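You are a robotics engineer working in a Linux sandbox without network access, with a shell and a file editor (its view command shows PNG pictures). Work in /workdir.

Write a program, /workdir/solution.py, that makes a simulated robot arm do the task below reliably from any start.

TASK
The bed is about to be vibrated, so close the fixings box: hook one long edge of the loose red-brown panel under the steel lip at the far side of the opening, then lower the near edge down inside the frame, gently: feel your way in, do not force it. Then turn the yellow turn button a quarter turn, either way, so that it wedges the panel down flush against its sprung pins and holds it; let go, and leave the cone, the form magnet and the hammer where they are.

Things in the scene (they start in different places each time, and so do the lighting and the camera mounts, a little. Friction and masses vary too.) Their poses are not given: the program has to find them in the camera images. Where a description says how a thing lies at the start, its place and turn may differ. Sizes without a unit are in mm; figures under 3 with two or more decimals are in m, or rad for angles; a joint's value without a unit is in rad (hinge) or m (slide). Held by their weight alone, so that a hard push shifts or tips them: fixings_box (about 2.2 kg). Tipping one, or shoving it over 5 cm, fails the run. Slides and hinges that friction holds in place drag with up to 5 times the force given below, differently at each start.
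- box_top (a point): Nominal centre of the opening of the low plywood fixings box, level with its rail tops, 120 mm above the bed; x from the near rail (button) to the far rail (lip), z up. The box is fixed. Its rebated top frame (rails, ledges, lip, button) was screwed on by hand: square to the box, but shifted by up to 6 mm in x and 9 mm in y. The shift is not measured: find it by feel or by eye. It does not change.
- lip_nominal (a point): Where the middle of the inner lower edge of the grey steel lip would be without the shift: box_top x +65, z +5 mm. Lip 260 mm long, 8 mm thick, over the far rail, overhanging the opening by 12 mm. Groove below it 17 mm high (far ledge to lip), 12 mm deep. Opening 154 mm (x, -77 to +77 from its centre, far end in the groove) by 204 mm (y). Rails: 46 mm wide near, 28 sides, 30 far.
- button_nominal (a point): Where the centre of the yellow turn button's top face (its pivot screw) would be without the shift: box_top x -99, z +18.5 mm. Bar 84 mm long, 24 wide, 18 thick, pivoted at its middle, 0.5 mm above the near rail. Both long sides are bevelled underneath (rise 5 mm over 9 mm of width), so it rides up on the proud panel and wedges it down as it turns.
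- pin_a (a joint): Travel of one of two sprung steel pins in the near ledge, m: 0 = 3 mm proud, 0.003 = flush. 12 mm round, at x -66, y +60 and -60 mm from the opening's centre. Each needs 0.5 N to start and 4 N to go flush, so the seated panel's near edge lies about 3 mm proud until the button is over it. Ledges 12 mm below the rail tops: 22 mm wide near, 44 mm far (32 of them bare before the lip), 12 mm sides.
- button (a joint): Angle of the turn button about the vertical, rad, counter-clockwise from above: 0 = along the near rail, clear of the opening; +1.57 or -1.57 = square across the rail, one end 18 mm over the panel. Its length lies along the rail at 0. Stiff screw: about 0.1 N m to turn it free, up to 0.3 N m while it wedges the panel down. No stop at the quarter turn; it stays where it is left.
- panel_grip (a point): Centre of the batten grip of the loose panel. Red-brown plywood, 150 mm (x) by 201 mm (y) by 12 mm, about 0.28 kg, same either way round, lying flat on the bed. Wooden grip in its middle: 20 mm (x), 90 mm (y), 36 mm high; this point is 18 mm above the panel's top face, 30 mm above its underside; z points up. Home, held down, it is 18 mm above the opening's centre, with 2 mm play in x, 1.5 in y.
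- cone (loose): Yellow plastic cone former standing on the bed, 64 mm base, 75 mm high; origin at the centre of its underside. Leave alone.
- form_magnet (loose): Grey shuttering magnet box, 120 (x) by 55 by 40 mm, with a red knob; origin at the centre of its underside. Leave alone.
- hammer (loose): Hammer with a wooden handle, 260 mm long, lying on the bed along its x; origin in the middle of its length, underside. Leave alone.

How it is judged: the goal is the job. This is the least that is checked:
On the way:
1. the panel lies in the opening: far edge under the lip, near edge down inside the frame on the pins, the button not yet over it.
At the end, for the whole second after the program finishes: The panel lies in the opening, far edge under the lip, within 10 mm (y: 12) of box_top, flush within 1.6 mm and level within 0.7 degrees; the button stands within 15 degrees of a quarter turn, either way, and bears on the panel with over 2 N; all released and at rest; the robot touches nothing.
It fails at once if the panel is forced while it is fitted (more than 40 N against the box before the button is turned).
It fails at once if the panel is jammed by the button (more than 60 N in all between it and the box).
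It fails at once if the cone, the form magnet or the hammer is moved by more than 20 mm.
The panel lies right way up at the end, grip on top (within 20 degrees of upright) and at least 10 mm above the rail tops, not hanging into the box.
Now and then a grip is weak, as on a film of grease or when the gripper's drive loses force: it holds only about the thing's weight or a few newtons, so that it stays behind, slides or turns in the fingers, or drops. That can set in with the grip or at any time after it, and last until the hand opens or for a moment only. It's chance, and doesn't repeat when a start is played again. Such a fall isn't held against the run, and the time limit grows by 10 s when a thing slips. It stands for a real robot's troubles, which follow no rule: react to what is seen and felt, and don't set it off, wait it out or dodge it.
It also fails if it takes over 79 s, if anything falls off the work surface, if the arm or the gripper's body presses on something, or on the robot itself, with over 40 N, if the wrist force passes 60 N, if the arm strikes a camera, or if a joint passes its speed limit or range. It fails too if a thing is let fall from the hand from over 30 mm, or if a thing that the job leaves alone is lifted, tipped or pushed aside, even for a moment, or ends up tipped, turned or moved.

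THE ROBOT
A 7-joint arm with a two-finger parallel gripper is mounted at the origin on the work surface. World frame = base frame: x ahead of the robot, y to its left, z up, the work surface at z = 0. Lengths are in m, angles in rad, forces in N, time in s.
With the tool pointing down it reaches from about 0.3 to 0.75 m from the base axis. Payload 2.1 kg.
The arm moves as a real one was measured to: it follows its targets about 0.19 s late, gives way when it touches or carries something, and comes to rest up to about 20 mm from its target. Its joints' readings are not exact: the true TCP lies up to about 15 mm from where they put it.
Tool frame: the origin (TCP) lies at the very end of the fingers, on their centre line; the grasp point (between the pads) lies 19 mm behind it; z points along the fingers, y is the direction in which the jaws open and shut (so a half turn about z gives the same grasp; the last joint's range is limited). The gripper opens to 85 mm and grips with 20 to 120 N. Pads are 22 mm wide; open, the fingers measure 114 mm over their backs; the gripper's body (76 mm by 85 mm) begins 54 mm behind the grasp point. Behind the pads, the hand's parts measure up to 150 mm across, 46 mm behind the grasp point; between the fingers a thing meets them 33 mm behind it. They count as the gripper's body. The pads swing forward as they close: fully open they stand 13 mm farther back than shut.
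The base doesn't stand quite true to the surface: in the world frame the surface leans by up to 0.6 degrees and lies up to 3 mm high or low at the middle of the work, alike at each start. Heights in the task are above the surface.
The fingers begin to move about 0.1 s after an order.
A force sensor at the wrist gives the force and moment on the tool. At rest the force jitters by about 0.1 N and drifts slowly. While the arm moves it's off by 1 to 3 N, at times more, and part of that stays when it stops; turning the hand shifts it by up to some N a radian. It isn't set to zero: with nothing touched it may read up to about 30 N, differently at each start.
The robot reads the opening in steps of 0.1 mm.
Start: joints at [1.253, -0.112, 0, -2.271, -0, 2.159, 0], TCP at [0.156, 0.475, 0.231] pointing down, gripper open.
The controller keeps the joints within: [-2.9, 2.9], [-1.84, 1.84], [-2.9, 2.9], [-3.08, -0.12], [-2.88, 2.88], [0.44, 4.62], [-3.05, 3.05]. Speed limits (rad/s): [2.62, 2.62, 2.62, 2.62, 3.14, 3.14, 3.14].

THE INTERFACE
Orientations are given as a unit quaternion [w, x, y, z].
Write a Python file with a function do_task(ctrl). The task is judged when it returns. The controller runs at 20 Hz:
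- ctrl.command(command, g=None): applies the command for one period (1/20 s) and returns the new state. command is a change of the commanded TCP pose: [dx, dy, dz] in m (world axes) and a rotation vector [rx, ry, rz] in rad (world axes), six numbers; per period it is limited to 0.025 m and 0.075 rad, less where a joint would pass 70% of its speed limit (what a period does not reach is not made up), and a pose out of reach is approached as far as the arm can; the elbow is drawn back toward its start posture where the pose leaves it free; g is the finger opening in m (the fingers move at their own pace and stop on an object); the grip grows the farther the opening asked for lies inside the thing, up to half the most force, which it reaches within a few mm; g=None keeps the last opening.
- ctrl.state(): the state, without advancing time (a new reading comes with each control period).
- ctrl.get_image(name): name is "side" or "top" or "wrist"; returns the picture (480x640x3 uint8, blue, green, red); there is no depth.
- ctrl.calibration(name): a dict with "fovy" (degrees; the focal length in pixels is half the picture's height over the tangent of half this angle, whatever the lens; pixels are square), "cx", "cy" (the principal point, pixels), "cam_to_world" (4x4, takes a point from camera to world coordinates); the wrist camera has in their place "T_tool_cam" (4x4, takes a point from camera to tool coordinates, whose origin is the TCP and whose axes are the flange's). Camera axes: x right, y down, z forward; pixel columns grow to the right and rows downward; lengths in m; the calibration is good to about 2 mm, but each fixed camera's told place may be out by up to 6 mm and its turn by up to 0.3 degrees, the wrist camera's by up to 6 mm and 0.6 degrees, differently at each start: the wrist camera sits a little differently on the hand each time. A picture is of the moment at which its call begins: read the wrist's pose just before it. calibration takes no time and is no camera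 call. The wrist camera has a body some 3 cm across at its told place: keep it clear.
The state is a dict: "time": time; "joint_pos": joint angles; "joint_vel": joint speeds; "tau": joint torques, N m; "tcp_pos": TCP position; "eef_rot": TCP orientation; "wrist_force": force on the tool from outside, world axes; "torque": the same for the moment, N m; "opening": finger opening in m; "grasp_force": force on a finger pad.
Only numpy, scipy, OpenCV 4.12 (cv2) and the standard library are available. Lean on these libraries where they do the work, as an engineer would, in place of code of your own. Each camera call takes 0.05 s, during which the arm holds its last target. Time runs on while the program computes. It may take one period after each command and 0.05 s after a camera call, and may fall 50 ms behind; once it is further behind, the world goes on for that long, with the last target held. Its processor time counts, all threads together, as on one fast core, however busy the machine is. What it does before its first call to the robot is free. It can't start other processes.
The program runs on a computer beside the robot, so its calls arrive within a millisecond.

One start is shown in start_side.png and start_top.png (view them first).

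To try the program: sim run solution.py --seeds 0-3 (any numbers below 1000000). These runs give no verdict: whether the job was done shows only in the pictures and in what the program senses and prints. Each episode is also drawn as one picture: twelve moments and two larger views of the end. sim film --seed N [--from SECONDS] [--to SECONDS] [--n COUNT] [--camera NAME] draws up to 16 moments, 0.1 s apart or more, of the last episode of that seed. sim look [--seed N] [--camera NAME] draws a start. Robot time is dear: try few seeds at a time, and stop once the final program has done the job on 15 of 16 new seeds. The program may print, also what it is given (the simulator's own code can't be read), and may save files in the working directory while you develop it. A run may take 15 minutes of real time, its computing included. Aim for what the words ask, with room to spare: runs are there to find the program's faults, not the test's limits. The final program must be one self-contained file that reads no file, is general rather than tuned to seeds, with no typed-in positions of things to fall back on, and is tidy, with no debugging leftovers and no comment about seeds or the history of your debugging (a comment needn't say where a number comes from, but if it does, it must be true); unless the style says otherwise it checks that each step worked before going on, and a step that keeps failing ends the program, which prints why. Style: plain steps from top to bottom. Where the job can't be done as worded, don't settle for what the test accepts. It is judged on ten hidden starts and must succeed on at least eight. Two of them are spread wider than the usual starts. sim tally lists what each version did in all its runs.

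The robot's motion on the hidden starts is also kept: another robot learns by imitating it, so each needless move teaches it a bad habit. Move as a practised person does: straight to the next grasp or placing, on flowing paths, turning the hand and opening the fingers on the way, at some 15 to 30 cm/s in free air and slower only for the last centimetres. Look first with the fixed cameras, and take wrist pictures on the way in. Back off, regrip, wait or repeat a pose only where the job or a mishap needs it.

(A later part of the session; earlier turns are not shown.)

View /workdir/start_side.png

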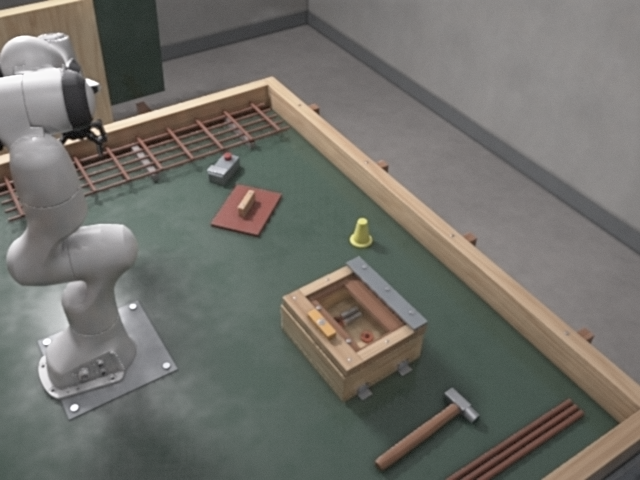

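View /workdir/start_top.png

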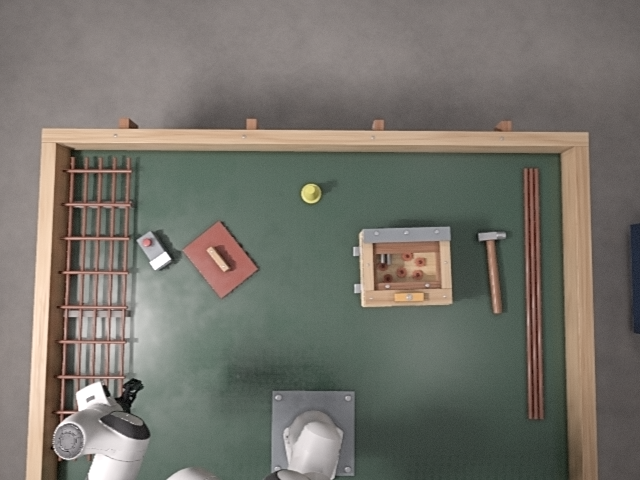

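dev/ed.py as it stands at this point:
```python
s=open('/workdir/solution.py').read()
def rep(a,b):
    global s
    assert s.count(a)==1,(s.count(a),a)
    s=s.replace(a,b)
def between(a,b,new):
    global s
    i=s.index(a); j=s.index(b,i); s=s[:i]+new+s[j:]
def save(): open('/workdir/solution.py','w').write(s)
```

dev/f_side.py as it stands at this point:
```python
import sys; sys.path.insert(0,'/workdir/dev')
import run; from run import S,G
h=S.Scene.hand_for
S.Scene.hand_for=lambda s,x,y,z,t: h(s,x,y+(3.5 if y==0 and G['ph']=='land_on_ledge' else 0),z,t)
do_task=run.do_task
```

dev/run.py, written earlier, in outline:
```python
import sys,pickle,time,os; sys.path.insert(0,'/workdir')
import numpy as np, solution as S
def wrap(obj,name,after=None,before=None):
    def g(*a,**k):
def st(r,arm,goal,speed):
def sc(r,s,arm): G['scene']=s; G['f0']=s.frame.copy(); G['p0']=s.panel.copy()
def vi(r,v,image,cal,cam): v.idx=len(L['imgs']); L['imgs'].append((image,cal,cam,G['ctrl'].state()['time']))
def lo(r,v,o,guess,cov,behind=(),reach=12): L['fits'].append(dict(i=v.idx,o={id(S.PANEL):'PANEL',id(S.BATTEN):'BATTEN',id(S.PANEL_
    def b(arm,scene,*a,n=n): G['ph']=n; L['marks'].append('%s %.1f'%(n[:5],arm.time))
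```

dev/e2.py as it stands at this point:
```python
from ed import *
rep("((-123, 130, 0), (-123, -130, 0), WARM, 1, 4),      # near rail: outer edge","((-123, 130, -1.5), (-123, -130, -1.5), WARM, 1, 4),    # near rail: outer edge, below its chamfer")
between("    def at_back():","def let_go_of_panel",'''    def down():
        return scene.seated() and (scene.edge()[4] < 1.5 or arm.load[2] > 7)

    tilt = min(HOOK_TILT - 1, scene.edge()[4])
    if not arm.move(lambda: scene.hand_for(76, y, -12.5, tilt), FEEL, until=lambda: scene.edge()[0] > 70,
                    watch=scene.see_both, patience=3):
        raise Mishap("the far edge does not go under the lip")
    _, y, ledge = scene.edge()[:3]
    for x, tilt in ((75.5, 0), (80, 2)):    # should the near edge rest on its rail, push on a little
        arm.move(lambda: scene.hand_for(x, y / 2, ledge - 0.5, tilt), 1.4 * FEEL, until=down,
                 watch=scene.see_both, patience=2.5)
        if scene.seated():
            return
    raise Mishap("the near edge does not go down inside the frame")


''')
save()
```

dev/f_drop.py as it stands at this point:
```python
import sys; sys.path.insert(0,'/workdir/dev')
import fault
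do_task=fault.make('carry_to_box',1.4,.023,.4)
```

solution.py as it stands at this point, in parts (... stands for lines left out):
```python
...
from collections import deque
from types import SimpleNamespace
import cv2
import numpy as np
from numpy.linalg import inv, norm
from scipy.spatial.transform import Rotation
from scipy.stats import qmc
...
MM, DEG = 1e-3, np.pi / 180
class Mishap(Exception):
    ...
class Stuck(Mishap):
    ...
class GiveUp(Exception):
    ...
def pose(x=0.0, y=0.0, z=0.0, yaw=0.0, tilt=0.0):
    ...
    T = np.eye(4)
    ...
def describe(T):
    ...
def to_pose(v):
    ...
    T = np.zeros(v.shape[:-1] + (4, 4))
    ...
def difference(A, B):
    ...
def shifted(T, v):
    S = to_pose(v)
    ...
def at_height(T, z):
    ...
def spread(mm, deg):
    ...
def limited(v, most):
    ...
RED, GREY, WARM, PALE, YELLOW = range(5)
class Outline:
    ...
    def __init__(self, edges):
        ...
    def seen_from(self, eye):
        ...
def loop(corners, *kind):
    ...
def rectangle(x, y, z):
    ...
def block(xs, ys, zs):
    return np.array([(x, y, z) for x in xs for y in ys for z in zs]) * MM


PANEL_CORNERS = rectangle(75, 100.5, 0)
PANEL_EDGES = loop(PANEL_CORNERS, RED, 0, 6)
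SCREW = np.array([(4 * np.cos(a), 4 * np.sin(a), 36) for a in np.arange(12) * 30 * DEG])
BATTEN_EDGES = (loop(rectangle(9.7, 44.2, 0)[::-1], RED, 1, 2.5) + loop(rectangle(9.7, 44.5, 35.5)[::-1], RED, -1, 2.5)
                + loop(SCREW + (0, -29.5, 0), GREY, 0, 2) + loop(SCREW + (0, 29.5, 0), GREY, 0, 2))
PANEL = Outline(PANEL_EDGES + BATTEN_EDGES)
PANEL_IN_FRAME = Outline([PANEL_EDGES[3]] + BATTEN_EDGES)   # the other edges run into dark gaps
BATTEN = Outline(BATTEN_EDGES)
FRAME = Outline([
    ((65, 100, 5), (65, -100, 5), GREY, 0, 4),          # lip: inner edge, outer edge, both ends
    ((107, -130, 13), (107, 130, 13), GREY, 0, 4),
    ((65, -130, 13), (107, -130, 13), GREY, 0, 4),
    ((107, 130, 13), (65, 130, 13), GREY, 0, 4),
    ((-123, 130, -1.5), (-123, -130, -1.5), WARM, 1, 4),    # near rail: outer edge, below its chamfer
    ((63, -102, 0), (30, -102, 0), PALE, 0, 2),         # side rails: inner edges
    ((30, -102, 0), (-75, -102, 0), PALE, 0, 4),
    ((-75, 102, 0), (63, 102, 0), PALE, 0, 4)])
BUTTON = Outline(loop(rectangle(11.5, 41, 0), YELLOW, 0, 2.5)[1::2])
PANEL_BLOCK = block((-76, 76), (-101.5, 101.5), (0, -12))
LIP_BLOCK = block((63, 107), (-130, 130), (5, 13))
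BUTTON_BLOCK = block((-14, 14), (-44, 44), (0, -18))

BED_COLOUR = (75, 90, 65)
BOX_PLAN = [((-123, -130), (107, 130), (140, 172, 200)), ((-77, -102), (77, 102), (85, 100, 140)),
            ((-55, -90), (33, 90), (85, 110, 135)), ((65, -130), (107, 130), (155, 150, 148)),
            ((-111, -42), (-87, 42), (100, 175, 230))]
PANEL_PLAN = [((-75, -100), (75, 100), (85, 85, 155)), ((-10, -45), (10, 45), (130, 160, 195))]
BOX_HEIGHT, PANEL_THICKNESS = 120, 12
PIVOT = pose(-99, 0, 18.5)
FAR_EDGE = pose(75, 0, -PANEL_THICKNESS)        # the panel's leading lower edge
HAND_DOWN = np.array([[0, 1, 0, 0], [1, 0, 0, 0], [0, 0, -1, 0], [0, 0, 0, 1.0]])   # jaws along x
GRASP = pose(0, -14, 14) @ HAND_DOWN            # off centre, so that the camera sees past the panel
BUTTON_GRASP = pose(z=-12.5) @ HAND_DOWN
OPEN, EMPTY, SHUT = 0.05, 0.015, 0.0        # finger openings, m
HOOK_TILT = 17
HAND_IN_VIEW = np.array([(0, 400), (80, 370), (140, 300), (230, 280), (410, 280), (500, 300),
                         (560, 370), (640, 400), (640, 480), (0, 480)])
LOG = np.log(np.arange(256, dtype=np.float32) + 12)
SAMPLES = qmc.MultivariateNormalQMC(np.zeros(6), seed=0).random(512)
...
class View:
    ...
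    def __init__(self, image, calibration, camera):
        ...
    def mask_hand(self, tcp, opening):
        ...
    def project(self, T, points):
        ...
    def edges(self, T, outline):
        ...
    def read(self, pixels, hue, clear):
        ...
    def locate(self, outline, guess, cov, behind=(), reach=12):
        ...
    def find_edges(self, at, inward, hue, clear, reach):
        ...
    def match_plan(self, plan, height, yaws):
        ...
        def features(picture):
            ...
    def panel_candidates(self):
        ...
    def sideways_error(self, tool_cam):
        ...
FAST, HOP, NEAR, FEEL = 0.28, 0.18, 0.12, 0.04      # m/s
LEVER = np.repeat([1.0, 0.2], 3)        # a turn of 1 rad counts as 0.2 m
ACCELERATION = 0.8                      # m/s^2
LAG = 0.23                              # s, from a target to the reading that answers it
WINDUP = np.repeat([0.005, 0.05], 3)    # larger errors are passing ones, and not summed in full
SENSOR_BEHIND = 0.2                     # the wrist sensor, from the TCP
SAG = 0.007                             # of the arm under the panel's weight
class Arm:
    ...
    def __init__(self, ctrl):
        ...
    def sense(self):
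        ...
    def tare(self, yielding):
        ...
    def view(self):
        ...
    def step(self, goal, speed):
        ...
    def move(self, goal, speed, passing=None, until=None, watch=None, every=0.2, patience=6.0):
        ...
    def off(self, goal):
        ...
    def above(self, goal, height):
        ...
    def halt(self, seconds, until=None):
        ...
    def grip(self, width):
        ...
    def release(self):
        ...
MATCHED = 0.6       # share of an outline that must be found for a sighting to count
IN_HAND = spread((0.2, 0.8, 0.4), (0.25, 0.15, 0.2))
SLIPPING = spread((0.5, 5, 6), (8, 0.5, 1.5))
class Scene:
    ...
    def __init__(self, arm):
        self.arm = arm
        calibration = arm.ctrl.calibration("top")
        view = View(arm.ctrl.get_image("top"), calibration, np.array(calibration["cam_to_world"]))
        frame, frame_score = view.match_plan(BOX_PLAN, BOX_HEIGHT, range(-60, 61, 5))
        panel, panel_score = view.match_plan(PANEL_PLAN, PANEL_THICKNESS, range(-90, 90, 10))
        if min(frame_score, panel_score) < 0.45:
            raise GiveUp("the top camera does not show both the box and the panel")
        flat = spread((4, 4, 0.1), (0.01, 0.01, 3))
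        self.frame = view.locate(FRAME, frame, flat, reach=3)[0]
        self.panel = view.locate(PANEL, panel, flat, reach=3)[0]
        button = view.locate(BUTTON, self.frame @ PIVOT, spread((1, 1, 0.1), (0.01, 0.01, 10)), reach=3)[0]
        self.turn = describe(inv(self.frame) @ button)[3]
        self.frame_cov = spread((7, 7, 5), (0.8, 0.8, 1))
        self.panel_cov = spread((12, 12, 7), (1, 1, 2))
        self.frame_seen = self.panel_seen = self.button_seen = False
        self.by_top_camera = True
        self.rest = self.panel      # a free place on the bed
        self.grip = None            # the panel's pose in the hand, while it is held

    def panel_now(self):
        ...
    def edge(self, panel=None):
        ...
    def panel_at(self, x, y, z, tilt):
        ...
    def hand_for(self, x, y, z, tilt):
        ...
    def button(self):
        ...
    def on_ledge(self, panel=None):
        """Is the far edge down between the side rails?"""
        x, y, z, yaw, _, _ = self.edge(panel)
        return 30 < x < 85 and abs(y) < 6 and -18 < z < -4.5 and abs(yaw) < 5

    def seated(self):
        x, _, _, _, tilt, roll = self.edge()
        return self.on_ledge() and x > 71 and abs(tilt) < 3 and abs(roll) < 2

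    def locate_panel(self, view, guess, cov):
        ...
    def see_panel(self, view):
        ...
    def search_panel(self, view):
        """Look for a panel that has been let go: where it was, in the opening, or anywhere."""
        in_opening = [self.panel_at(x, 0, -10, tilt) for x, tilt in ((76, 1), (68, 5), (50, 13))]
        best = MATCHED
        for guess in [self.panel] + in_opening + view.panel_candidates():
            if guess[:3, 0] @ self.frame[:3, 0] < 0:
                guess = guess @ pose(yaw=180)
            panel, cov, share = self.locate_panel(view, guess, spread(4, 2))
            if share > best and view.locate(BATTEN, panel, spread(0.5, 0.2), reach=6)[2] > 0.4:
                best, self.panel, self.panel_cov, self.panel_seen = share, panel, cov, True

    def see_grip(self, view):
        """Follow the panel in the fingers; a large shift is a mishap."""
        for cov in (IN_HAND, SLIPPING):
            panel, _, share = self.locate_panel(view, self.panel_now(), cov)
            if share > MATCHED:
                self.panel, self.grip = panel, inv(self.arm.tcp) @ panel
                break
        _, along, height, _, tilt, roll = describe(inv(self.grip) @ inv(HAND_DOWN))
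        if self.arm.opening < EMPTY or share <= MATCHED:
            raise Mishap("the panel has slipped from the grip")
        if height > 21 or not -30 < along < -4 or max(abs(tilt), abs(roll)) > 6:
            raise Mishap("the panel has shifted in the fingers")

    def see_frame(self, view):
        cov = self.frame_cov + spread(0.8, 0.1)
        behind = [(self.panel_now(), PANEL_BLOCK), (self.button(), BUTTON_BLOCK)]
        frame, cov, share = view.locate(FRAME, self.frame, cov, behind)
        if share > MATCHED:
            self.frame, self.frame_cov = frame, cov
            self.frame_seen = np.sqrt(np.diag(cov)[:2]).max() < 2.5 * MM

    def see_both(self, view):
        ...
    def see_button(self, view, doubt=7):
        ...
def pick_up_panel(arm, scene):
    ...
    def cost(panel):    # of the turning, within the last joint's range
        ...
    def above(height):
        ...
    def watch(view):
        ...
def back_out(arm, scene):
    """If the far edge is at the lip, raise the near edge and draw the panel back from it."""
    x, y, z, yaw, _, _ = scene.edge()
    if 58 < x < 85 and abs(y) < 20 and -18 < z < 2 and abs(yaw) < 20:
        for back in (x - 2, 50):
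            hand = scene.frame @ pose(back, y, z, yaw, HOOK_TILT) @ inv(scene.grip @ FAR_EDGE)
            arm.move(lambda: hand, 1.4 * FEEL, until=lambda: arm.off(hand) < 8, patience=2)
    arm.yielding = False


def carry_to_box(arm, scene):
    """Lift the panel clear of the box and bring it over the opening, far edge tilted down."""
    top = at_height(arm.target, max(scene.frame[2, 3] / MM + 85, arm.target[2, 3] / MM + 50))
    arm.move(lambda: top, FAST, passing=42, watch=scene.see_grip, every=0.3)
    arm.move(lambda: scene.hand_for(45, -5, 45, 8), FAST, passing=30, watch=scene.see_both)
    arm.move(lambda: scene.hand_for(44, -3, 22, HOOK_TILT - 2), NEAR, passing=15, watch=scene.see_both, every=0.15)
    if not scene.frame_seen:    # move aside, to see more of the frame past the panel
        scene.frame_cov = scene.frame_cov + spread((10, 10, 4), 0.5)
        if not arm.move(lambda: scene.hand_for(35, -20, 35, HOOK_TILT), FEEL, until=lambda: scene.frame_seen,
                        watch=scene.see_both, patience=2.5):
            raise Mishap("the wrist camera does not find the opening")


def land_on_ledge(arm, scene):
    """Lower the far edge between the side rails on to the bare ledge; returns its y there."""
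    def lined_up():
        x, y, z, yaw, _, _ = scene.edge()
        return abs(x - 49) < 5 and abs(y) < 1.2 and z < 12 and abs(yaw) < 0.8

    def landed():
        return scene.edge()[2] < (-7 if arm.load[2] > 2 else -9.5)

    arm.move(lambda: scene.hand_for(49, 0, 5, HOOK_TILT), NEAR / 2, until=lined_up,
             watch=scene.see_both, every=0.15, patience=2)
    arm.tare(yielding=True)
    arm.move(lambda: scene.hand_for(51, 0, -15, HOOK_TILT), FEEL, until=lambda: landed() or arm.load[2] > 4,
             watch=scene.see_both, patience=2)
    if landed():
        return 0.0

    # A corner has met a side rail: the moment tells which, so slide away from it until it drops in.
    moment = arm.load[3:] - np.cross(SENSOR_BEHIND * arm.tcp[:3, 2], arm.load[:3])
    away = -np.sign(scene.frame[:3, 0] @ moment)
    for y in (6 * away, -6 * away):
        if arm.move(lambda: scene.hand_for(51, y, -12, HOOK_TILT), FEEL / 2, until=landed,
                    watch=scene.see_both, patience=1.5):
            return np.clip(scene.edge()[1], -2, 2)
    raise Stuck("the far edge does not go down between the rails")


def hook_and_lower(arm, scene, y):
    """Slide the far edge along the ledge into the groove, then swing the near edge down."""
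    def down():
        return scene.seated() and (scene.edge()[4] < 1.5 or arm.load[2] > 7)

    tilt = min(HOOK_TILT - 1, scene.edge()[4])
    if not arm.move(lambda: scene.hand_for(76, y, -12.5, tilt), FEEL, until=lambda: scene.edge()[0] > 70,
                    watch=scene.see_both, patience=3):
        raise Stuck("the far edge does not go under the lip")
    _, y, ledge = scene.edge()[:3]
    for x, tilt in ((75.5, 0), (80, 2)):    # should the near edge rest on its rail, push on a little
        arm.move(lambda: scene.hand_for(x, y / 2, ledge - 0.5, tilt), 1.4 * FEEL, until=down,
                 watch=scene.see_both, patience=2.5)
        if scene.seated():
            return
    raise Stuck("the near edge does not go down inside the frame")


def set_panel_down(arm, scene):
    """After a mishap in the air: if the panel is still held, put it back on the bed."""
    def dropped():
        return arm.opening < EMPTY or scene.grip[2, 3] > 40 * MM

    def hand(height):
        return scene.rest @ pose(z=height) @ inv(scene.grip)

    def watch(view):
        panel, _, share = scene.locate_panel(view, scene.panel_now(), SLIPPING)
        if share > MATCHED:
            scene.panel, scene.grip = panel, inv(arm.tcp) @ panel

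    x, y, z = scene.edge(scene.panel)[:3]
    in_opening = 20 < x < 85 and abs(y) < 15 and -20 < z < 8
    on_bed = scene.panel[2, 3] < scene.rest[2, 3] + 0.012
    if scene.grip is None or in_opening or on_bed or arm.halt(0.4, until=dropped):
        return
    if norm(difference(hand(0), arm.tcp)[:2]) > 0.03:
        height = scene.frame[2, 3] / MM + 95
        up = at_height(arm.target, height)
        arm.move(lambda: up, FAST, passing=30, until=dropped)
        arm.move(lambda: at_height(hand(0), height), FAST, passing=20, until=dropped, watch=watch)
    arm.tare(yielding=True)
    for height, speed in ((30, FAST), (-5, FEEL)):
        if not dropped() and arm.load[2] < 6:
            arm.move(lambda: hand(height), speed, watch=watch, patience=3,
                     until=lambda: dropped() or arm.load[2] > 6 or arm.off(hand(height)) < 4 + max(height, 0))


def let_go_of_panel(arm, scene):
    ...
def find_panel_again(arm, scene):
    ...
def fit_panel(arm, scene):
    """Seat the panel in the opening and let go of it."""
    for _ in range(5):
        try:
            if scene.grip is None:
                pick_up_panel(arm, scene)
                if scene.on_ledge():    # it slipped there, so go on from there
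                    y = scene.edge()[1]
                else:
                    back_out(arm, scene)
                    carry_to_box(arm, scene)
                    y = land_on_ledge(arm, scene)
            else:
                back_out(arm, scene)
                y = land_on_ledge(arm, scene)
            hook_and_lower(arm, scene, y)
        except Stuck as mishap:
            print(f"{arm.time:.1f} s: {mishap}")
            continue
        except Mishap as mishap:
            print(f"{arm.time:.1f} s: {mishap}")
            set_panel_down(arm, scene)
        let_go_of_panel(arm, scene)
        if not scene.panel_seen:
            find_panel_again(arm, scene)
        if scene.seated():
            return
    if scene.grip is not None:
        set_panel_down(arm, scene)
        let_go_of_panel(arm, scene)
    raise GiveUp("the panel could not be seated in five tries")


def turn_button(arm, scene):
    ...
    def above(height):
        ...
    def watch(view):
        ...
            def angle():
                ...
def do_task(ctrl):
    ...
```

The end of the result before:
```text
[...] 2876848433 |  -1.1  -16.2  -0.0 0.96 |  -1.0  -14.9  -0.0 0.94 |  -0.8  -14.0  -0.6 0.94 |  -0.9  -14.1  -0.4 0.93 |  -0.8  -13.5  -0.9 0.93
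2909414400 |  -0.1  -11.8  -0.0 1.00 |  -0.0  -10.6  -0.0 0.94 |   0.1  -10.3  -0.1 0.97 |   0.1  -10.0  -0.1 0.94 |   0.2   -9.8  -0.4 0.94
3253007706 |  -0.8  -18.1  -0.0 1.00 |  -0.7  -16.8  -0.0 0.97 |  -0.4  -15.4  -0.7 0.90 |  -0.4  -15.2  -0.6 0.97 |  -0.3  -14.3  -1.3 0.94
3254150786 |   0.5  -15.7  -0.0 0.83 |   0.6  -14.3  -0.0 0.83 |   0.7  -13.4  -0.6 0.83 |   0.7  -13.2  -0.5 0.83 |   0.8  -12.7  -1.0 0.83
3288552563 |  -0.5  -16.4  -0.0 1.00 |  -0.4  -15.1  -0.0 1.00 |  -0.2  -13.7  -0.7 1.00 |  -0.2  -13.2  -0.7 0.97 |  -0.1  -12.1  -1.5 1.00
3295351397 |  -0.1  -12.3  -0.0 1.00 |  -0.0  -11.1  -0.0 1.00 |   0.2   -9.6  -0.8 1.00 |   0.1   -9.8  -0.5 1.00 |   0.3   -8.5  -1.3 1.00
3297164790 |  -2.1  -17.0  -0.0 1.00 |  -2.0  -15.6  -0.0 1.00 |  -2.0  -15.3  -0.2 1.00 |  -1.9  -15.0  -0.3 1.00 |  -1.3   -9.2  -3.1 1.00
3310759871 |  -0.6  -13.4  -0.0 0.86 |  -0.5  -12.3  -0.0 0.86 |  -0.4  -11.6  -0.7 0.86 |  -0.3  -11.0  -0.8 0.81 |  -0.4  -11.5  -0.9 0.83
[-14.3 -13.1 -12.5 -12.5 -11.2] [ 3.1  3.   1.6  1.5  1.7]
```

```bash
cd /workdir; cat > dev/e5.py <<'E'
from ed import *
rep("((65, 100, 5), (65, -100, 5), GREY","((65, 100, 7), (65, -100, 7), GREY")
rep("((-123, 130, -1.5), (-123, -130, -1.5), WARM, 1, 4),    # near rail: outer edge, below its chamfer","((-123, 130, 0), (-123, -130, 0), WARM, 1, 4),      # near rail: outer edge")
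rep("        self.frame_cov = spread((7, 7, 5), (0.8, 0.8, 1))","        self.frame_cov = spread((7, 7, 5), (0.4, 0.01, 1))  # held level: the view past the panel shows no tilt")
rep("self.frame_cov + spread(0.8, 0.1)","self.frame_cov + spread(0.8, (0.01, 0.01, 0.1))")
rep("spread((10, 10, 4), 0.5)","spread((10, 10, 4), (0, 0, 0.5))")
rep('''        behind = [(self.panel_now(), PANEL_BLOCK), (self.button(), BUTTON_BLOCK)]
''','''        under_lip = self.on_ledge() and self.edge()[0] > 58
        behind = [(self.panel_now(), HOOKED_BLOCK if under_lip else PANEL_BLOCK), (self.button(), BUTTON_BLOCK)]
''')
rep("LIP_BLOCK =","HOOKED_BLOCK = block((-76, 50), (-101.5, 101.5), (0, -12))\nLIP_BLOCK =")
rep('''        x, y, z, yaw, _, _ = self.edge(panel)
        return 30 < x < 85 and abs(y) < 6 and -18 < z < -4.5 and abs(yaw) < 5
''','''        x, y, z, yaw, _, roll = self.edge(panel)
        return 30 < x < 85 and abs(y) < 6 and -21 < z < -5 and abs(yaw) < 5 and abs(roll) < 4
''')
rep("abs(tilt) < 3 and abs(roll) < 2","abs(tilt) < 3.2 and abs(roll) < 2.5")
rep("self.panel_at(x, 0, -10, tilt)","self.panel_at(x, 0, -12, tilt)")
rep("and -18 < z < 2 and","and -21 < z < 2 and")
rep("-20 < z < 8","-25 < z < 8")
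between("        for cov in (IN_HAND, SLIPPING):","        _, along, height",'''        panel, _, share = self.locate_panel(view, self.panel_now(), IN_HAND)
        if share < 0.9:
            slipped, _, slipped_share = self.locate_panel(view, self.panel_now(), SLIPPING)
            if slipped_share > share + 0.1:
                panel, share = slipped, slipped_share
        if share > MATCHED:
            self.panel, self.grip = panel, inv(self.arm.tcp) @ panel
''')
between("def land_on_ledge","def hook_and_lower",'''def land_on_ledge(arm, scene, retry=False):
    """Lower the far edge between the side rails until it feels the ledge; returns its y there."""
    def lined_up():
        x, y, z, yaw, _, _ = scene.edge()
        return abs(x - 49) < 5 and abs(y) < 1.2 and z < 13 and abs(yaw) < 0.8

    arm.move(lambda: scene.hand_for(49, 0, 5, HOOK_TILT), NEAR / 2, until=lined_up,
             watch=scene.see_both, every=0.15, patience=2)
    arm.tare(yielding=True)
    arm.move(lambda: scene.hand_for(52, 0, -20, HOOK_TILT), FEEL, watch=scene.see_both, patience=2,
             until=lambda: arm.load[2] > 2.5 or scene.edge()[2] < -16)
    touch = scene.edge()[2]
    if touch < -7.5 and not retry:
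        return 0.0

    # A corner may be on a side rail: the moment tells which, so slide away from it until it drops in.
    moment = arm.load[3:] - np.cross(SENSOR_BEHIND * arm.tcp[:3, 2], arm.load[:3])
    away = -np.sign(scene.frame[:3, 0] @ moment)
    for y in (6 * away, -6 * away):
        if arm.move(lambda: scene.hand_for(52, y, touch - 9, HOOK_TILT), FEEL / 2, watch=scene.see_both,
                    until=lambda: scene.edge()[2] < touch - 6, patience=1.5):
            return np.clip(scene.edge()[1], -2, 2)
    return 0.0      # no step down either way: it is between the rails already


''')
rep('''    tilt = min(HOOK_TILT - 1, scene.edge()[4])
''','''    tilt, press = min(HOOK_TILT - 1, scene.edge()[4]), min(scene.edge()[2] - 1.5, -13)
''')
rep("scene.hand_for(76, y, -12.5, tilt)","scene.hand_for(76, y, press, tilt)")
rep('''                y = land_on_ledge(arm, scene)
            hook''','''                y = land_on_ledge(arm, scene, retry=True)
            hook''')
save()
E
python3 dev/e5.py; sim run dev/run.py --seeds 103,116,122,21 | grep -v drawn; sim run dev/f_side.py --seeds 27| grep -v drawn
```

```text
seed 103: ran (16.56 s, 0.36 s of it while the program computed)
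  peaks (forces smoothed over 0.04 s; joint_speed as a share of its limit): {'wrist_N': 9.79, 'joint_speed': 0.34}
  printed:
    15.1 s: panel seated, button at -89 degrees
    off panel [  1.1 -16.2   2.1] frame [ -2.1 -21.2   4.9] grip [ -0.9 -15.    9.7   0.    0.3  -0.5] land [ 51.9   0.8 -14.7   0.3  17.4   0.2]
    maxF {'pick': 5.5, 'carr': 3.5, 'land': 3.3, 'hook': 10.7, 'let_': 3.3, 'turn': 6.7} turn0 -0 Mz 0.37 q4 -1.56 q6 2.72 q7 -2.17 -0.00
    pick_ 0.3 | carry 3.9 | land_ 6.1 | hook_ 7.6 | let_g 9.5 | turn_ 10.1
    /workdir/data/run_3487539788.pkl
seed 116: ran (18.72 s, 0.38 s of it while the program computed)
  peaks (forces smoothed over 0.04 s; joint_speed as a share of its limit): {'wrist_N': 10.29, 'joint_speed': 0.33}
  printed:
    17.3 s: panel seated, button at -89 degrees
    off panel [ -0.9 -17.2   0.4] frame [ 11.3 -18.9   3.7] grip [ -0.3 -13.1  11.3   0.3   0.4  -0.2] land [ 49.7  -1.3 -13.9   0.1  17.2  -0.4]
    maxF {'pick': 4.1, 'carr': 3.9, 'land': 3.7, 'hook': 12.6, 'let_': 4.5, 'turn': 7.8} turn0 -1 Mz 0.47 q4 -1.41 q6 2.38 q7 -1.34 0.35
    pick_ 0.3 | carry 5.0 | land_ 8.2 | hook_ 9.7 | let_g 11.5 | turn_ 12.1
    /workdir/data/run_3510553615.pkl
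seed 122: ran (18.87 s, 0.38 s of it while the program computed)
  peaks (forces smoothed over 0.04 s; joint_speed as a share of its limit): {'wrist_N': 9.7, 'joint_speed': 0.34}
  printed:
    17.4 s: panel seated, button at -89 degrees
    off panel [10.  -7.9 -0.6] frame [12.1 -5.6 -1. ] grip [ -0.6 -13.6  14.3   0.2   0.1   0.4] land [ 51.3  -0.1 -12.8   0.   17.3  -0.1]
    maxF {'pick': 6.7, 'carr': 5.1, 'land': 3.8, 'hook': 12.2, 'let_': 4.3, 'turn': 8.1} turn0 7 Mz 0.52 q4 -1.55 q6 2.44 q7 -1.27 0.50
    pick_ 0.3 | carry 5.7 | land_ 8.3 | hook_ 10.0 | let_g 11.9 | turn_ 12.4
    /workdir/data/run_3504816353.pkl
seed 21: ran (19.17 s, 0.38 s of it while the program computed)
  peaks (forces smoothed over 0.04 s; joint_speed as a share of its limit): {'wrist_N': 10.79, 'joint_speed': 0.33}
  printed:
    17.7 s: panel seated, button at -90 degrees
    off panel [ -8.6 -16.1   4.2] frame [ -1. -20.   4.] grip [ -0.9 -15.3  13.4  -0.1   0.1   0.1] land [ 51.4   0.3 -13.5   0.1  17.4  -0.1]
    maxF {'pick': 2.7, 'carr': 2.2, 'land': 2.7, 'hook': 11.6, 'let_': 2.6, 'turn': 8.3} turn0 6 Mz 0.35 q4 -1.55 q6 2.48 q7 -1.13 0.64
    pick_ 0.3 | carry 5.2 | land_ 8.2 | hook_ 9.8 | let_g 11.8 | turn_ 12.3
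    /workdir/data/run_3493047980.pkl
4 run
seed 27: ran (19.19 s, 0.39 s of it while the program computed)
  peaks (forces smoothed over 0.04 s; joint_speed as a share of its limit): {'wrist_N': 11.54, 'joint_speed': 0.39}
  printed:
    17.7 s: panel seated, button at -91 degrees
    off panel [-0.6 -4.   1. ] frame [-7.8 -4.6  0.7] grip [ -1.1 -13.7  13.6  -0.5   0.2  -0.1] land [ 49.4  -1.8 -11.7   0.2  17.4   0.2]
    maxF {'pick': 4.0, 'carr': 4.5, 'land': 7.5, 'hook': 12.8, 'let_': 4.3, 'turn': 6.9} turn0 13 Mz 0.45 q4 -1.90 q6 2.55 q7 -2.11 0.00
    pick_ 0.3 | carry 3.9 | land_ 6.4 | hook_ 9.7 | let_g 11.6 | turn_ 12.2
    /workdir/data/run_3543022344.pkl
1 run
```

```bash
cd /workdir; python3 dev/show.py 3504816353 s 4.6 6.4 2 | cut -c1-135
cat > dev/f_two.py <<'E'
import sys; sys.path.insert(0,'/workdir/dev')
import run; from run import S,G,L
h=S.Scene.hand_for; sg=S.Scene.see_grip; st={}
def hf(s,x,y,z,t):
    first=sum(m.startswith('hook') for m in L['marks'])==1
    return h(s,x,y,-1 if first and G['ph']=='hook_and_lower' else z,t)
def see(s,v):
    sg(s,v); st.setdefault('t',s.arm.time)
    if 'done' not in st and s.arm.time>st['t']+1.6: st['done']=1; raise S.Mishap('injected shift')
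S.Scene.hand_for=hf; S.Scene.see_grip=see
do_task=run.do_task
E
sim run dev/f_two.py --seeds 28 | grep -v drawn; sim run dev/f_drop.py --seeds 29 | grep -v drawn; sed -n '/what is known/,$p' solution.py
```

```text
 4.63 pick|   1.1  -10.4   17.3   -0.2    0.5    0.1 |err    3.8    1.2   -0.5|F   -1.0    0.2    0.6  -0.00   0.11  -0.00| 50.0 0
 4.78 pick|   1.6  -10.3   12.3    0.0    0.3    0.3 |err    4.2    1.2   -4.6|F   -1.0    0.3    0.7   0.01   0.13  -0.00| 50.0 0
 4.88 pick|   2.3  -10.7   12.0    0.2    0.2    0.3 |err    4.5    0.6   -3.8|F   -0.7    0.3    1.0  -0.00   0.10  -0.01| 50.0 0
 5.03 pick|   2.5  -11.0   11.1    0.5    0.2    0.3 |err    3.9   -0.4   -3.4|F   -1.0    0.3    1.0  -0.00   0.11  -0.00| 50.0 0
 5.18 pick|   2.8  -11.2   10.9    0.8    0.1    0.2 |err    3.9   -0.8   -3.6|F   -0.9    0.3    0.8  -0.00   0.11  -0.00| 50.0 0
 5.28 pick|   2.6  -11.5   11.3    0.8    0.1    0.2 |err    3.8   -0.9   -3.2|F   -0.8    0.2    1.0   0.00   0.10  -0.00| 50.0 0
 5.43 pick|   1.6  -12.1   12.6    0.5    0.0    0.1 |err    2.7   -0.5   -2.0|F   -0.9    0.3    1.0   0.00   0.10  -0.00| 50.0 0
 5.53 pick|   1.0  -12.5   13.4    0.5    0.0    0.1 |err    2.0   -0.2   -1.1|F   -0.8    0.4    0.8   0.00   0.09  -0.00| 44.1 0
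 5.63 pick|   0.7  -13.1   13.7    0.3    0.0    0.1 |err    1.4   -0.0   -0.5|F   -0.7    0.4    0.9   0.01   0.09  -0.00| 29.2 0
 5.73 pick|   0.5  -13.2   14.4    0.3    0.0    0.1 |err    0.9   -0.1   -0.3|F   -1.0    1.6    1.4   0.40   0.26  -0.00| 18.9 61
 5.88 carr| 205.1 -379.5 -123.3  -59.7   -0.8   -0.6 |err    0.1    0.2   -0.1|F   -0.9    0.4   -1.6   0.06   0.10   0.00| 18.9 61
 5.98 carr| 205.8 -380.4 -120.3  -59.7   -1.1   -0.6 |err    0.3   -0.0   -0.8|F   -1.1    0.2   -3.7   0.01   0.18  -0.01| 18.9 61
 6.13 carr| 208.8 -380.9 -103.1  -59.8   -1.5   -0.3 |err    3.4   -1.1   -5.5|F   -1.0    0.2   -4.2  -0.02   0.16  -0.01| 18.9 61
 6.23 carr| 207.8 -380.0  -83.1  -59.8   -1.2   -0.4 |err    3.9   -0.5   -8.3|F   -1.3    0.2   -4.3   0.00   0.12  -0.00| 18.9 61
 6.33 carr| 204.8 -379.5  -53.4  -59.8   -0.9   -0.7 |err    1.2    0.3  -10.2|F   -1.2   -0.0   -4.7   0.00   0.19  -0.00| 18.9 61
seed 28: ran (26.66 s, 0.56 s of it while the program computed)
  peaks (forces smoothed over 0.04 s; joint_speed as a share of its limit): {'wrist_N': 9.38, 'joint_speed': 0.38}
  printed:
    6.5 s: injected shift
    25.2 s: panel seated, button at -90 degrees
    off panel [  6.1 -13.   -0.6] frame [  8.5 -16.5   0.2] grip [ -0.5 -12.5  14.7   0.1  -0.2  -0. ] land [ 49.1  -1.6 -12.7  -0.1  17.8  -0.4]
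    maxF {'pick': 4.4, 'carr': 5.8, 'set_': 2.4, 'let_': 5.4, 'land': 4.5, 'hook': 5.4, 'turn': 6.4} turn0 5 Mz 0.35 q4 -1.89 q6 2.67 q7 -2.44 0.86
    pick_ 0.3 | carry 4.5 | set_p 6.5 | let_g 10.5 | pick_ 11.0 | carry 12.8 | land_ 15.3 | hook_ 16.7 | let_g 18.9 | turn_ 19.4
    /workdir/data/run_3595384143.pkl
1 run
seed 29: ran (23.42 s, 0.53 s of it while the program computed)
  peaks (forces smoothed over 0.04 s; joint_speed as a share of its limit): {'wrist_N': 13.68, 'joint_speed': 0.33}
  printed:
    7.0 s: the panel has slipped from the grip
    22.0 s: panel seated, button at -89 degrees
    off panel [-35.  159.1   4.4] frame [11.2 -5.3  4.2] grip [ -1.3 -15.5  13.4  -0.5   0.1   0.3] land [ 50.9   0.1 -11.9  -0.1  17.4  -0.1]
    maxF {'pick': 3.5, 'carr': 9.2, 'set_': 2.5, 'let_': 3.1, 'land': 2.8, 'hook': 14.8, 'turn': 4.9} turn0 -3 Mz 0.42 q4 -1.80 q6 2.61 q7 -1.19 0.60
    pick_ 0.3 | carry 5.2 | set_p 7.0 | let_g 7.3 | pick_ 7.9 | carry 10.2 | land_ 12.7 | hook_ 14.3 | let_g 16.1 | turn_ 16.7
    /workdir/data/run_3652566529.pkl
1 run
# ---------------------------------------------------------------- what is known

MATCHED = 0.6       # share of an outline that must be found for a sighting to count
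IN_HAND = spread((0.2, 0.8, 0.4), (0.25, 0.15, 0.2))
SLIPPING = spread((0.5, 5, 6), (8, 0.5, 1.5))


class Scene:
    """The poses of the frame, the panel and the button, kept up to date from pictures."""

    def __init__(self, arm):
        self.arm = arm
        calibration = arm.ctrl.calibration("top")
        view = View(arm.ctrl.get_image("top"), calibration, np.array(calibration["cam_to_world"]))
        frame, frame_score = view.match_plan(BOX_PLAN, BOX_HEIGHT, range(-60, 61, 5))
        panel, panel_score = view.match_plan(PANEL_PLAN, PANEL_THICKNESS, range(-90, 90, 10))
        if min(frame_score, panel_score) < 0.45:
            raise GiveUp("the top camera does not show both the box and the panel")
        flat = spread((4, 4, 0.1), (0.01, 0.01, 3))
        self.frame = view.locate(FRAME, frame, flat, reach=3)[0]
        self.panel = view.locate(PANEL, panel, flat, reach=3)[0]
        button = view.locate(BUTTON, self.frame @ PIVOT, spread((1, 1, 0.1), (0.01, 0.01, 10)), reach=3)[0]
        self.turn = describe(inv(self.frame) @ button)[3]
        self.frame_cov = spread((7, 7, 5), (0.4, 0.01, 1))  # held level: the view past the panel shows no tilt
        self.panel_cov = spread((12, 12, 7), (1, 1, 2))
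        self.frame_seen = self.panel_seen = self.button_seen = False
        self.by_top_camera = True
        self.rest = self.panel      # a free place on the bed
        self.grip = None            # the panel's pose in the hand, while it is held

    def panel_now(self):
        return self.panel if self.grip is None else self.arm.tcp @ self.grip

    def edge(self, panel=None):
        """The panel's far lower edge in the frame: x, y, z (mm), yaw, tilt, roll (degrees)."""
        return describe(inv(self.frame) @ (self.panel_now() if panel is None else panel) @ FAR_EDGE)

    def panel_at(self, x, y, z, tilt):
        """The panel's pose with its far lower edge there."""
        return self.frame @ pose(x, y, z, tilt=tilt) @ inv(FAR_EDGE)

    def hand_for(self, x, y, z, tilt):
        return self.panel_at(x, y, z, tilt) @ inv(self.grip)

    def button(self):
        return self.frame @ PIVOT @ pose(yaw=self.turn)

    def on_ledge(self, panel=None):
        """Is the far edge down between the side rails?"""
        x, y, z, yaw, _, roll = self.edge(panel)
        return 30 < x < 85 and abs(y) < 6 and -21 < z < -5 and abs(yaw) < 5 and abs(roll) < 4

    def seated(self):
        x, _, _, _, tilt, roll = self.edge()
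        return self.on_ledge() and x > 71 and abs(tilt) < 3.2 and abs(roll) < 2.5

    def locate_panel(self, view, guess, cov):
        if not self.on_ledge(guess):
            return view.locate(PANEL, guess, cov)
        behind = [(self.frame, LIP_BLOCK), (self.button(), BUTTON_BLOCK)]
        return view.locate(PANEL if self.grip is None else PANEL_IN_FRAME, guess, cov, behind)

    def see_panel(self, view):
        panel, cov, share = self.locate_panel(view, self.panel, self.panel_cov + spread(1.5, 0.4))
        if share > MATCHED:
            if self.by_top_camera:      # the error between the two cameras is much the same at the box
                self.frame[:3, 3] += panel[:3, 3] - self.panel[:3, 3]
            self.panel, self.panel_cov, self.panel_seen, self.by_top_camera = panel, cov, True, False

    def search_panel(self, view):
        """Look for a panel that has been let go: where it was, in the opening, or anywhere."""
        in_opening = [self.panel_at(x, 0, -12, tilt) for x, tilt in ((76, 1), (68, 5), (50, 13))]
        best = MATCHED
        for guess in [self.panel] + in_opening + view.panel_candidates():
            if guess[:3, 0] @ self.frame[:3, 0] < 0:
                guess = guess @ pose(yaw=180)
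            panel, cov, share = self.locate_panel(view, guess, spread(4, 2))
            if share > best and view.locate(BATTEN, panel, spread(0.5, 0.2), reach=6)[2] > 0.4:
                best, self.panel, self.panel_cov, self.panel_seen = share, panel, cov, True

    def see_grip(self, view):
        """Follow the panel in the fingers; a large shift is a mishap."""
        panel, _, share = self.locate_panel(view, self.panel_now(), IN_HAND)
        if share < 0.9:
            slipped, _, slipped_share = self.locate_panel(view, self.panel_now(), SLIPPING)
            if slipped_share > share + 0.1:
                panel, share = slipped, slipped_share
        if share > MATCHED:
            self.panel, self.grip = panel, inv(self.arm.tcp) @ panel
        _, along, height, _, tilt, roll = describe(inv(self.grip) @ inv(HAND_DOWN))
        if self.arm.opening < EMPTY or share <= MATCHED:
            raise Mishap("the panel has slipped from the grip")
        if height > 21 or not -30 < along < -4 or max(abs(tilt), abs(roll)) > 6:
            raise Mishap("the panel has shifted in the fingers")

    def see_frame(self, view):
        cov = self.frame_cov + spread(0.8, (0.01, 0.01, 0.1))
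        under_lip = self.on_ledge() and self.edge()[0] > 58
        behind = [(self.panel_now(), HOOKED_BLOCK if under_lip else PANEL_BLOCK), (self.button(), BUTTON_BLOCK)]
        frame, cov, share = view.locate(FRAME, self.frame, cov, behind)
        if share > MATCHED:
            self.frame, self.frame_cov = frame, cov
            self.frame_seen = np.sqrt(np.diag(cov)[:2]).max() < 2.5 * MM

    def see_both(self, view):
        self.see_grip(view)
        if norm(difference(self.panel_now(), self.frame)[:2]) < 0.1:
            self.see_frame(view)

    def see_button(self, view, doubt=7):
        button, _, share = view.locate(BUTTON, self.button(), spread((1.5, 0.5, 0.5), (0.2, 0.2, doubt)))
        if share > MATCHED:
            self.turn, self.button_seen = describe(inv(self.frame) @ button)[3], True


# ---------------------------------------------------------------- the steps

def pick_up_panel(arm, scene):
    """Go to the batten, correcting by the wrist camera on the way down, and grip it."""
    def cost(panel):    # of the turning, within the last joint's range
        yaw, now, last = (describe(T)[3] for T in (panel @ GRASP, arm.tcp, scene.frame @ GRASP))
        wrist = np.degrees(np.arctan2(panel[1, 3], panel[0, 3])) - yaw
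        return abs(yaw - now) + abs(last - yaw) + 30 * max(abs(wrist) - 148, 0) + 1000 * (abs(last - yaw) > 175)

    if not scene.on_ledge():
        scene.panel = min(scene.panel, scene.panel @ pose(yaw=180), key=cost)

    def above(height):
        return scene.panel @ pose(z=height) @ GRASP

    def watch(view):
        if norm(difference(above(0), arm.tcp)[:2]) < 0.12:
            scene.see_panel(view)

    arm.fingers, scene.panel_seen = OPEN, False
    if norm(difference(above(0), arm.tcp)[:2]) > 0.04:
        arm.move(lambda: at_height(above(50), max(195, above(60)[2, 3] / MM)), FAST, passing=70)
    arm.move(lambda: above(30), FAST, until=lambda: scene.panel_seen and arm.above(above(0), 90),
             watch=watch, patience=3)
    if not scene.panel_seen:
        raise Mishap("the panel is not where it was expected")
    arm.tare(yielding=True)
    if not arm.move(lambda: above(0), NEAR, until=lambda: arm.off(above(0)) < 4, watch=watch, patience=3):
        raise Mishap("the fingers cannot reach the batten")
    if not arm.grip(20):
        raise Mishap("the grip on the batten is not firm")
    scene.panel_cov = spread((3, 1, 1), (0.5, 0.5, 1.5))      # the jaws have centred it
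    scene.see_panel(arm.view())
    scene.grip = inv(arm.tcp) @ scene.panel
    arm.trim[2] += SAG
    if scene.panel[2, 3] < 0.03:
        scene.rest = scene.panel


def back_out(arm, scene):
    """If the far edge is at the lip, raise the near edge and draw the panel back from it."""
    x, y, z, yaw, _, _ = scene.edge()
    if 58 < x < 85 and abs(y) < 20 and -21 < z < 2 and abs(yaw) < 20:
        for back in (x - 2, 50):
            hand = scene.frame @ pose(back, y, z, yaw, HOOK_TILT) @ inv(scene.grip @ FAR_EDGE)
            arm.move(lambda: hand, 1.4 * FEEL, until=lambda: arm.off(hand) < 8, patience=2)
    arm.yielding = False


def carry_to_box(arm, scene):
    """Lift the panel clear of the box and bring it over the opening, far edge tilted down."""
    top = at_height(arm.target, max(scene.frame[2, 3] / MM + 85, arm.target[2, 3] / MM + 50))
    arm.move(lambda: top, FAST, passing=42, watch=scene.see_grip, every=0.3)
    arm.move(lambda: scene.hand_for(45, -5, 45, 8), FAST, passing=30, watch=scene.see_both)
    arm.move(lambda: scene.hand_for(44, -3, 22, HOOK_TILT - 2), NEAR, passing=15, watch=scene.see_both, every=0.15)
    if not scene.frame_seen:    # move aside, to see more of the frame past the panel
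        scene.frame_cov = scene.frame_cov + spread((10, 10, 4), (0, 0, 0.5))
        if not arm.move(lambda: scene.hand_for(35, -20, 35, HOOK_TILT), FEEL, until=lambda: scene.frame_seen,
                        watch=scene.see_both, patience=2.5):
            raise Mishap("the wrist camera does not find the opening")


def land_on_ledge(arm, scene, retry=False):
    """Lower the far edge between the side rails until it feels the ledge; returns its y there."""
    def lined_up():
        x, y, z, yaw, _, _ = scene.edge()
        return abs(x - 49) < 5 and abs(y) < 1.2 and z < 13 and abs(yaw) < 0.8

    arm.move(lambda: scene.hand_for(49, 0, 5, HOOK_TILT), NEAR / 2, until=lined_up,
             watch=scene.see_both, every=0.15, patience=2)
    arm.tare(yielding=True)
    arm.move(lambda: scene.hand_for(52, 0, -20, HOOK_TILT), FEEL, watch=scene.see_both, patience=2,
             until=lambda: arm.load[2] > 2.5 or scene.edge()[2] < -16)
    touch = scene.edge()[2]
    if touch < -7.5 and not retry:
        return 0.0

    # A corner may be on a side rail: the moment tells which, so slide away from it until it drops in.
    moment = arm.load[3:] - np.cross(SENSOR_BEHIND * arm.tcp[:3, 2], arm.load[:3])
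    away = -np.sign(scene.frame[:3, 0] @ moment)
    for y in (6 * away, -6 * away):
        if arm.move(lambda: scene.hand_for(52, y, touch - 9, HOOK_TILT), FEEL / 2, watch=scene.see_both,
                    until=lambda: scene.edge()[2] < touch - 6, patience=1.5):
            return np.clip(scene.edge()[1], -2, 2)
    return 0.0      # no step down either way: it is between the rails already


def hook_and_lower(arm, scene, y):
    """Slide the far edge along the ledge into the groove, then swing the near edge down."""
    def down():
        return scene.seated() and (scene.edge()[4] < 1.5 or arm.load[2] > 7)

    tilt, press = min(HOOK_TILT - 1, scene.edge()[4]), min(scene.edge()[2] - 1.5, -13)
    if not arm.move(lambda: scene.hand_for(76, y, press, tilt), FEEL, until=lambda: scene.edge()[0] > 70,
                    watch=scene.see_both, patience=3):
        raise Stuck("the far edge does not go under the lip")
    _, y, ledge = scene.edge()[:3]
    for x, tilt in ((75.5, 0), (80, 2)):    # should the near edge rest on its rail, push on a little
        arm.move(lambda: scene.hand_for(x, y / 2, ledge - 0.5, tilt), 1.4 * FEEL, until=down,
                 watch=scene.see_both, patience=2.5)
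        if scene.seated():
            return
    raise Stuck("the near edge does not go down inside the frame")


def set_panel_down(arm, scene):
    """After a mishap in the air: if the panel is still held, put it back on the bed."""
    def dropped():
        return arm.opening < EMPTY or scene.grip[2, 3] > 40 * MM

    def hand(height):
        return scene.rest @ pose(z=height) @ inv(scene.grip)

    def watch(view):
        panel, _, share = scene.locate_panel(view, scene.panel_now(), SLIPPING)
        if share > MATCHED:
            scene.panel, scene.grip = panel, inv(arm.tcp) @ panel

    x, y, z = scene.edge(scene.panel)[:3]
    in_opening = 20 < x < 85 and abs(y) < 15 and -25 < z < 8
    on_bed = scene.panel[2, 3] < scene.rest[2, 3] + 0.012
    if scene.grip is None or in_opening or on_bed or arm.halt(0.4, until=dropped):
        return
    if norm(difference(hand(0), arm.tcp)[:2]) > 0.03:
        height = scene.frame[2, 3] / MM + 95
        up = at_height(arm.target, height)
        arm.move(lambda: up, FAST, passing=30, until=dropped)
        arm.move(lambda: at_height(hand(0), height), FAST, passing=20, until=dropped, watch=watch)
    arm.tare(yielding=True)
    for height, speed in ((30, FAST), (-5, FEEL)):
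        if not dropped() and arm.load[2] < 6:
            arm.move(lambda: hand(height), speed, watch=watch, patience=3,
                     until=lambda: dropped() or arm.load[2] > 6 or arm.off(hand(height)) < 4 + max(height, 0))


def let_go_of_panel(arm, scene):
    """Open the fingers, raise them clear of the batten, and look how the panel lies."""
    if scene.grip is not None:
        arm.trim[2] -= SAG
        if scene.seated():
            scene.panel = scene.panel_now()
    scene.grip, scene.panel_cov, scene.panel_seen = None, spread(1.5, 1), False
    arm.release()
    clear = arm.tcp @ pose(z=-48)
    arm.move(lambda: clear, FAST, passing=18)
    view = arm.view()
    if scene.seated():
        scene.see_panel(view)
    if not scene.panel_seen:
        scene.search_panel(view)


def find_panel_again(arm, scene):
    """Look down from higher up for a panel that has fallen."""
    centre = scene.panel[:3, 3]
    for _ in range(4):
        up = at_height(arm.target, max(230, arm.target[2, 3] / MM))
        arm.move(lambda: up, FAST, passing=40)
        look = pose(*limited(centre[:2], 0.62) / MM, 380, describe(scene.frame)[3]) @ pose(y=20) @ HAND_DOWN
        arm.move(lambda: look, FAST, until=lambda: arm.off(look) < 10)
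        view = arm.view()
        scene.search_panel(view)
        if scene.panel_seen:
            if scene.panel[2, 2] < 0.5:
                raise GiveUp("the panel has fallen so that it stands too steep to be gripped")
            return
        patches = view.panel_candidates()
        centre = patches[0][:3, 3] if patches else (centre + scene.rest[:3, 3]) / 2
    raise GiveUp("the panel cannot be found again with its batten on top")


def fit_panel(arm, scene):
    """Seat the panel in the opening and let go of it."""
    for _ in range(5):
        try:
            if scene.grip is None:
                pick_up_panel(arm, scene)
                if scene.on_ledge():    # it slipped there, so go on from there
                    y = scene.edge()[1]
                else:
                    back_out(arm, scene)
                    carry_to_box(arm, scene)
                    y = land_on_ledge(arm, scene)
            else:
                back_out(arm, scene)
                y = land_on_ledge(arm, scene, retry=True)
            hook_and_lower(arm, scene, y)
        except Stuck as mishap:
            print(f"{arm.time:.1f} s: {mishap}")
            continue
        except Mishap as mishap:
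            print(f"{arm.time:.1f} s: {mishap}")
            set_panel_down(arm, scene)
        let_go_of_panel(arm, scene)
        if not scene.panel_seen:
            find_panel_again(arm, scene)
        if scene.seated():
            return
    if scene.grip is not None:
        set_panel_down(arm, scene)
        let_go_of_panel(arm, scene)
    raise GiveUp("the panel could not be seated in five tries")


def turn_button(arm, scene):
    """Grip the button across its width, turn it clockwise square across the rail, let go, look."""
    def above(height):
        return scene.button() @ pose(z=height) @ BUTTON_GRASP

    def watch(view):
        if scene.turn > -45:
            scene.see_frame(view)
        if norm(difference(above(0), arm.tcp)[:2]) < 0.04:
            scene.see_button(view)

    for _ in range(4):
        arm.move(lambda: above(48), HOP, passing=32, watch=watch)
        arm.move(lambda: above(20), NEAR, until=lambda: arm.above(above(0), 45), watch=watch, patience=2)
        arm.tare(yielding=True)
        arm.move(lambda: above(0), NEAR, until=lambda: arm.off(above(0)) < 4 or arm.load[2] > 4, patience=2)
        if arm.load[2] > 4:
            arm.target = pose(z=3) @ arm.tcp
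        if arm.grip(24):
            hold = inv(scene.button()) @ arm.target
            turned = scene.frame @ PIVOT @ pose(yaw=-92) @ hold

            def angle():
                return describe(inv(scene.frame) @ arm.tcp @ inv(hold))[3]

            arm.move(lambda: turned, 0.2, until=lambda: angle() < -89 or arm.opening > 0.03, patience=4)
            scene.turn = angle()
        arm.release()
        clear = arm.tcp @ pose(z=-60)
        arm.move(lambda: clear, FAST, until=lambda: arm.off(clear) < 3, patience=2)
        scene.button_seen = False
        view = arm.view()
        for doubt in (7, 30):
            if not scene.button_seen:
                scene.see_button(view, doubt)
        if scene.button_seen and abs(scene.turn + 90) < 8:
            return
        print(f"{arm.time:.1f} s: the button is not yet square across the rail")
    raise GiveUp("the button could not be turned in four tries")


def do_task(ctrl):
    arm = Arm(ctrl)
    try:
        scene = Scene(arm)
        arm.tool_cam = pose(y=arm.view().sideways_error(arm.tool_cam) / MM) @ arm.tool_cam
        fit_panel(arm, scene)
        turn_button(arm, scene)
        print(f"{arm.time:.1f} s: panel seated, button at {scene.turn:.0f} degrees")
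    except (GiveUp, Mishap) as reason:
        print(f"{arm.time:.1f} s: stopped, because {reason}")
```

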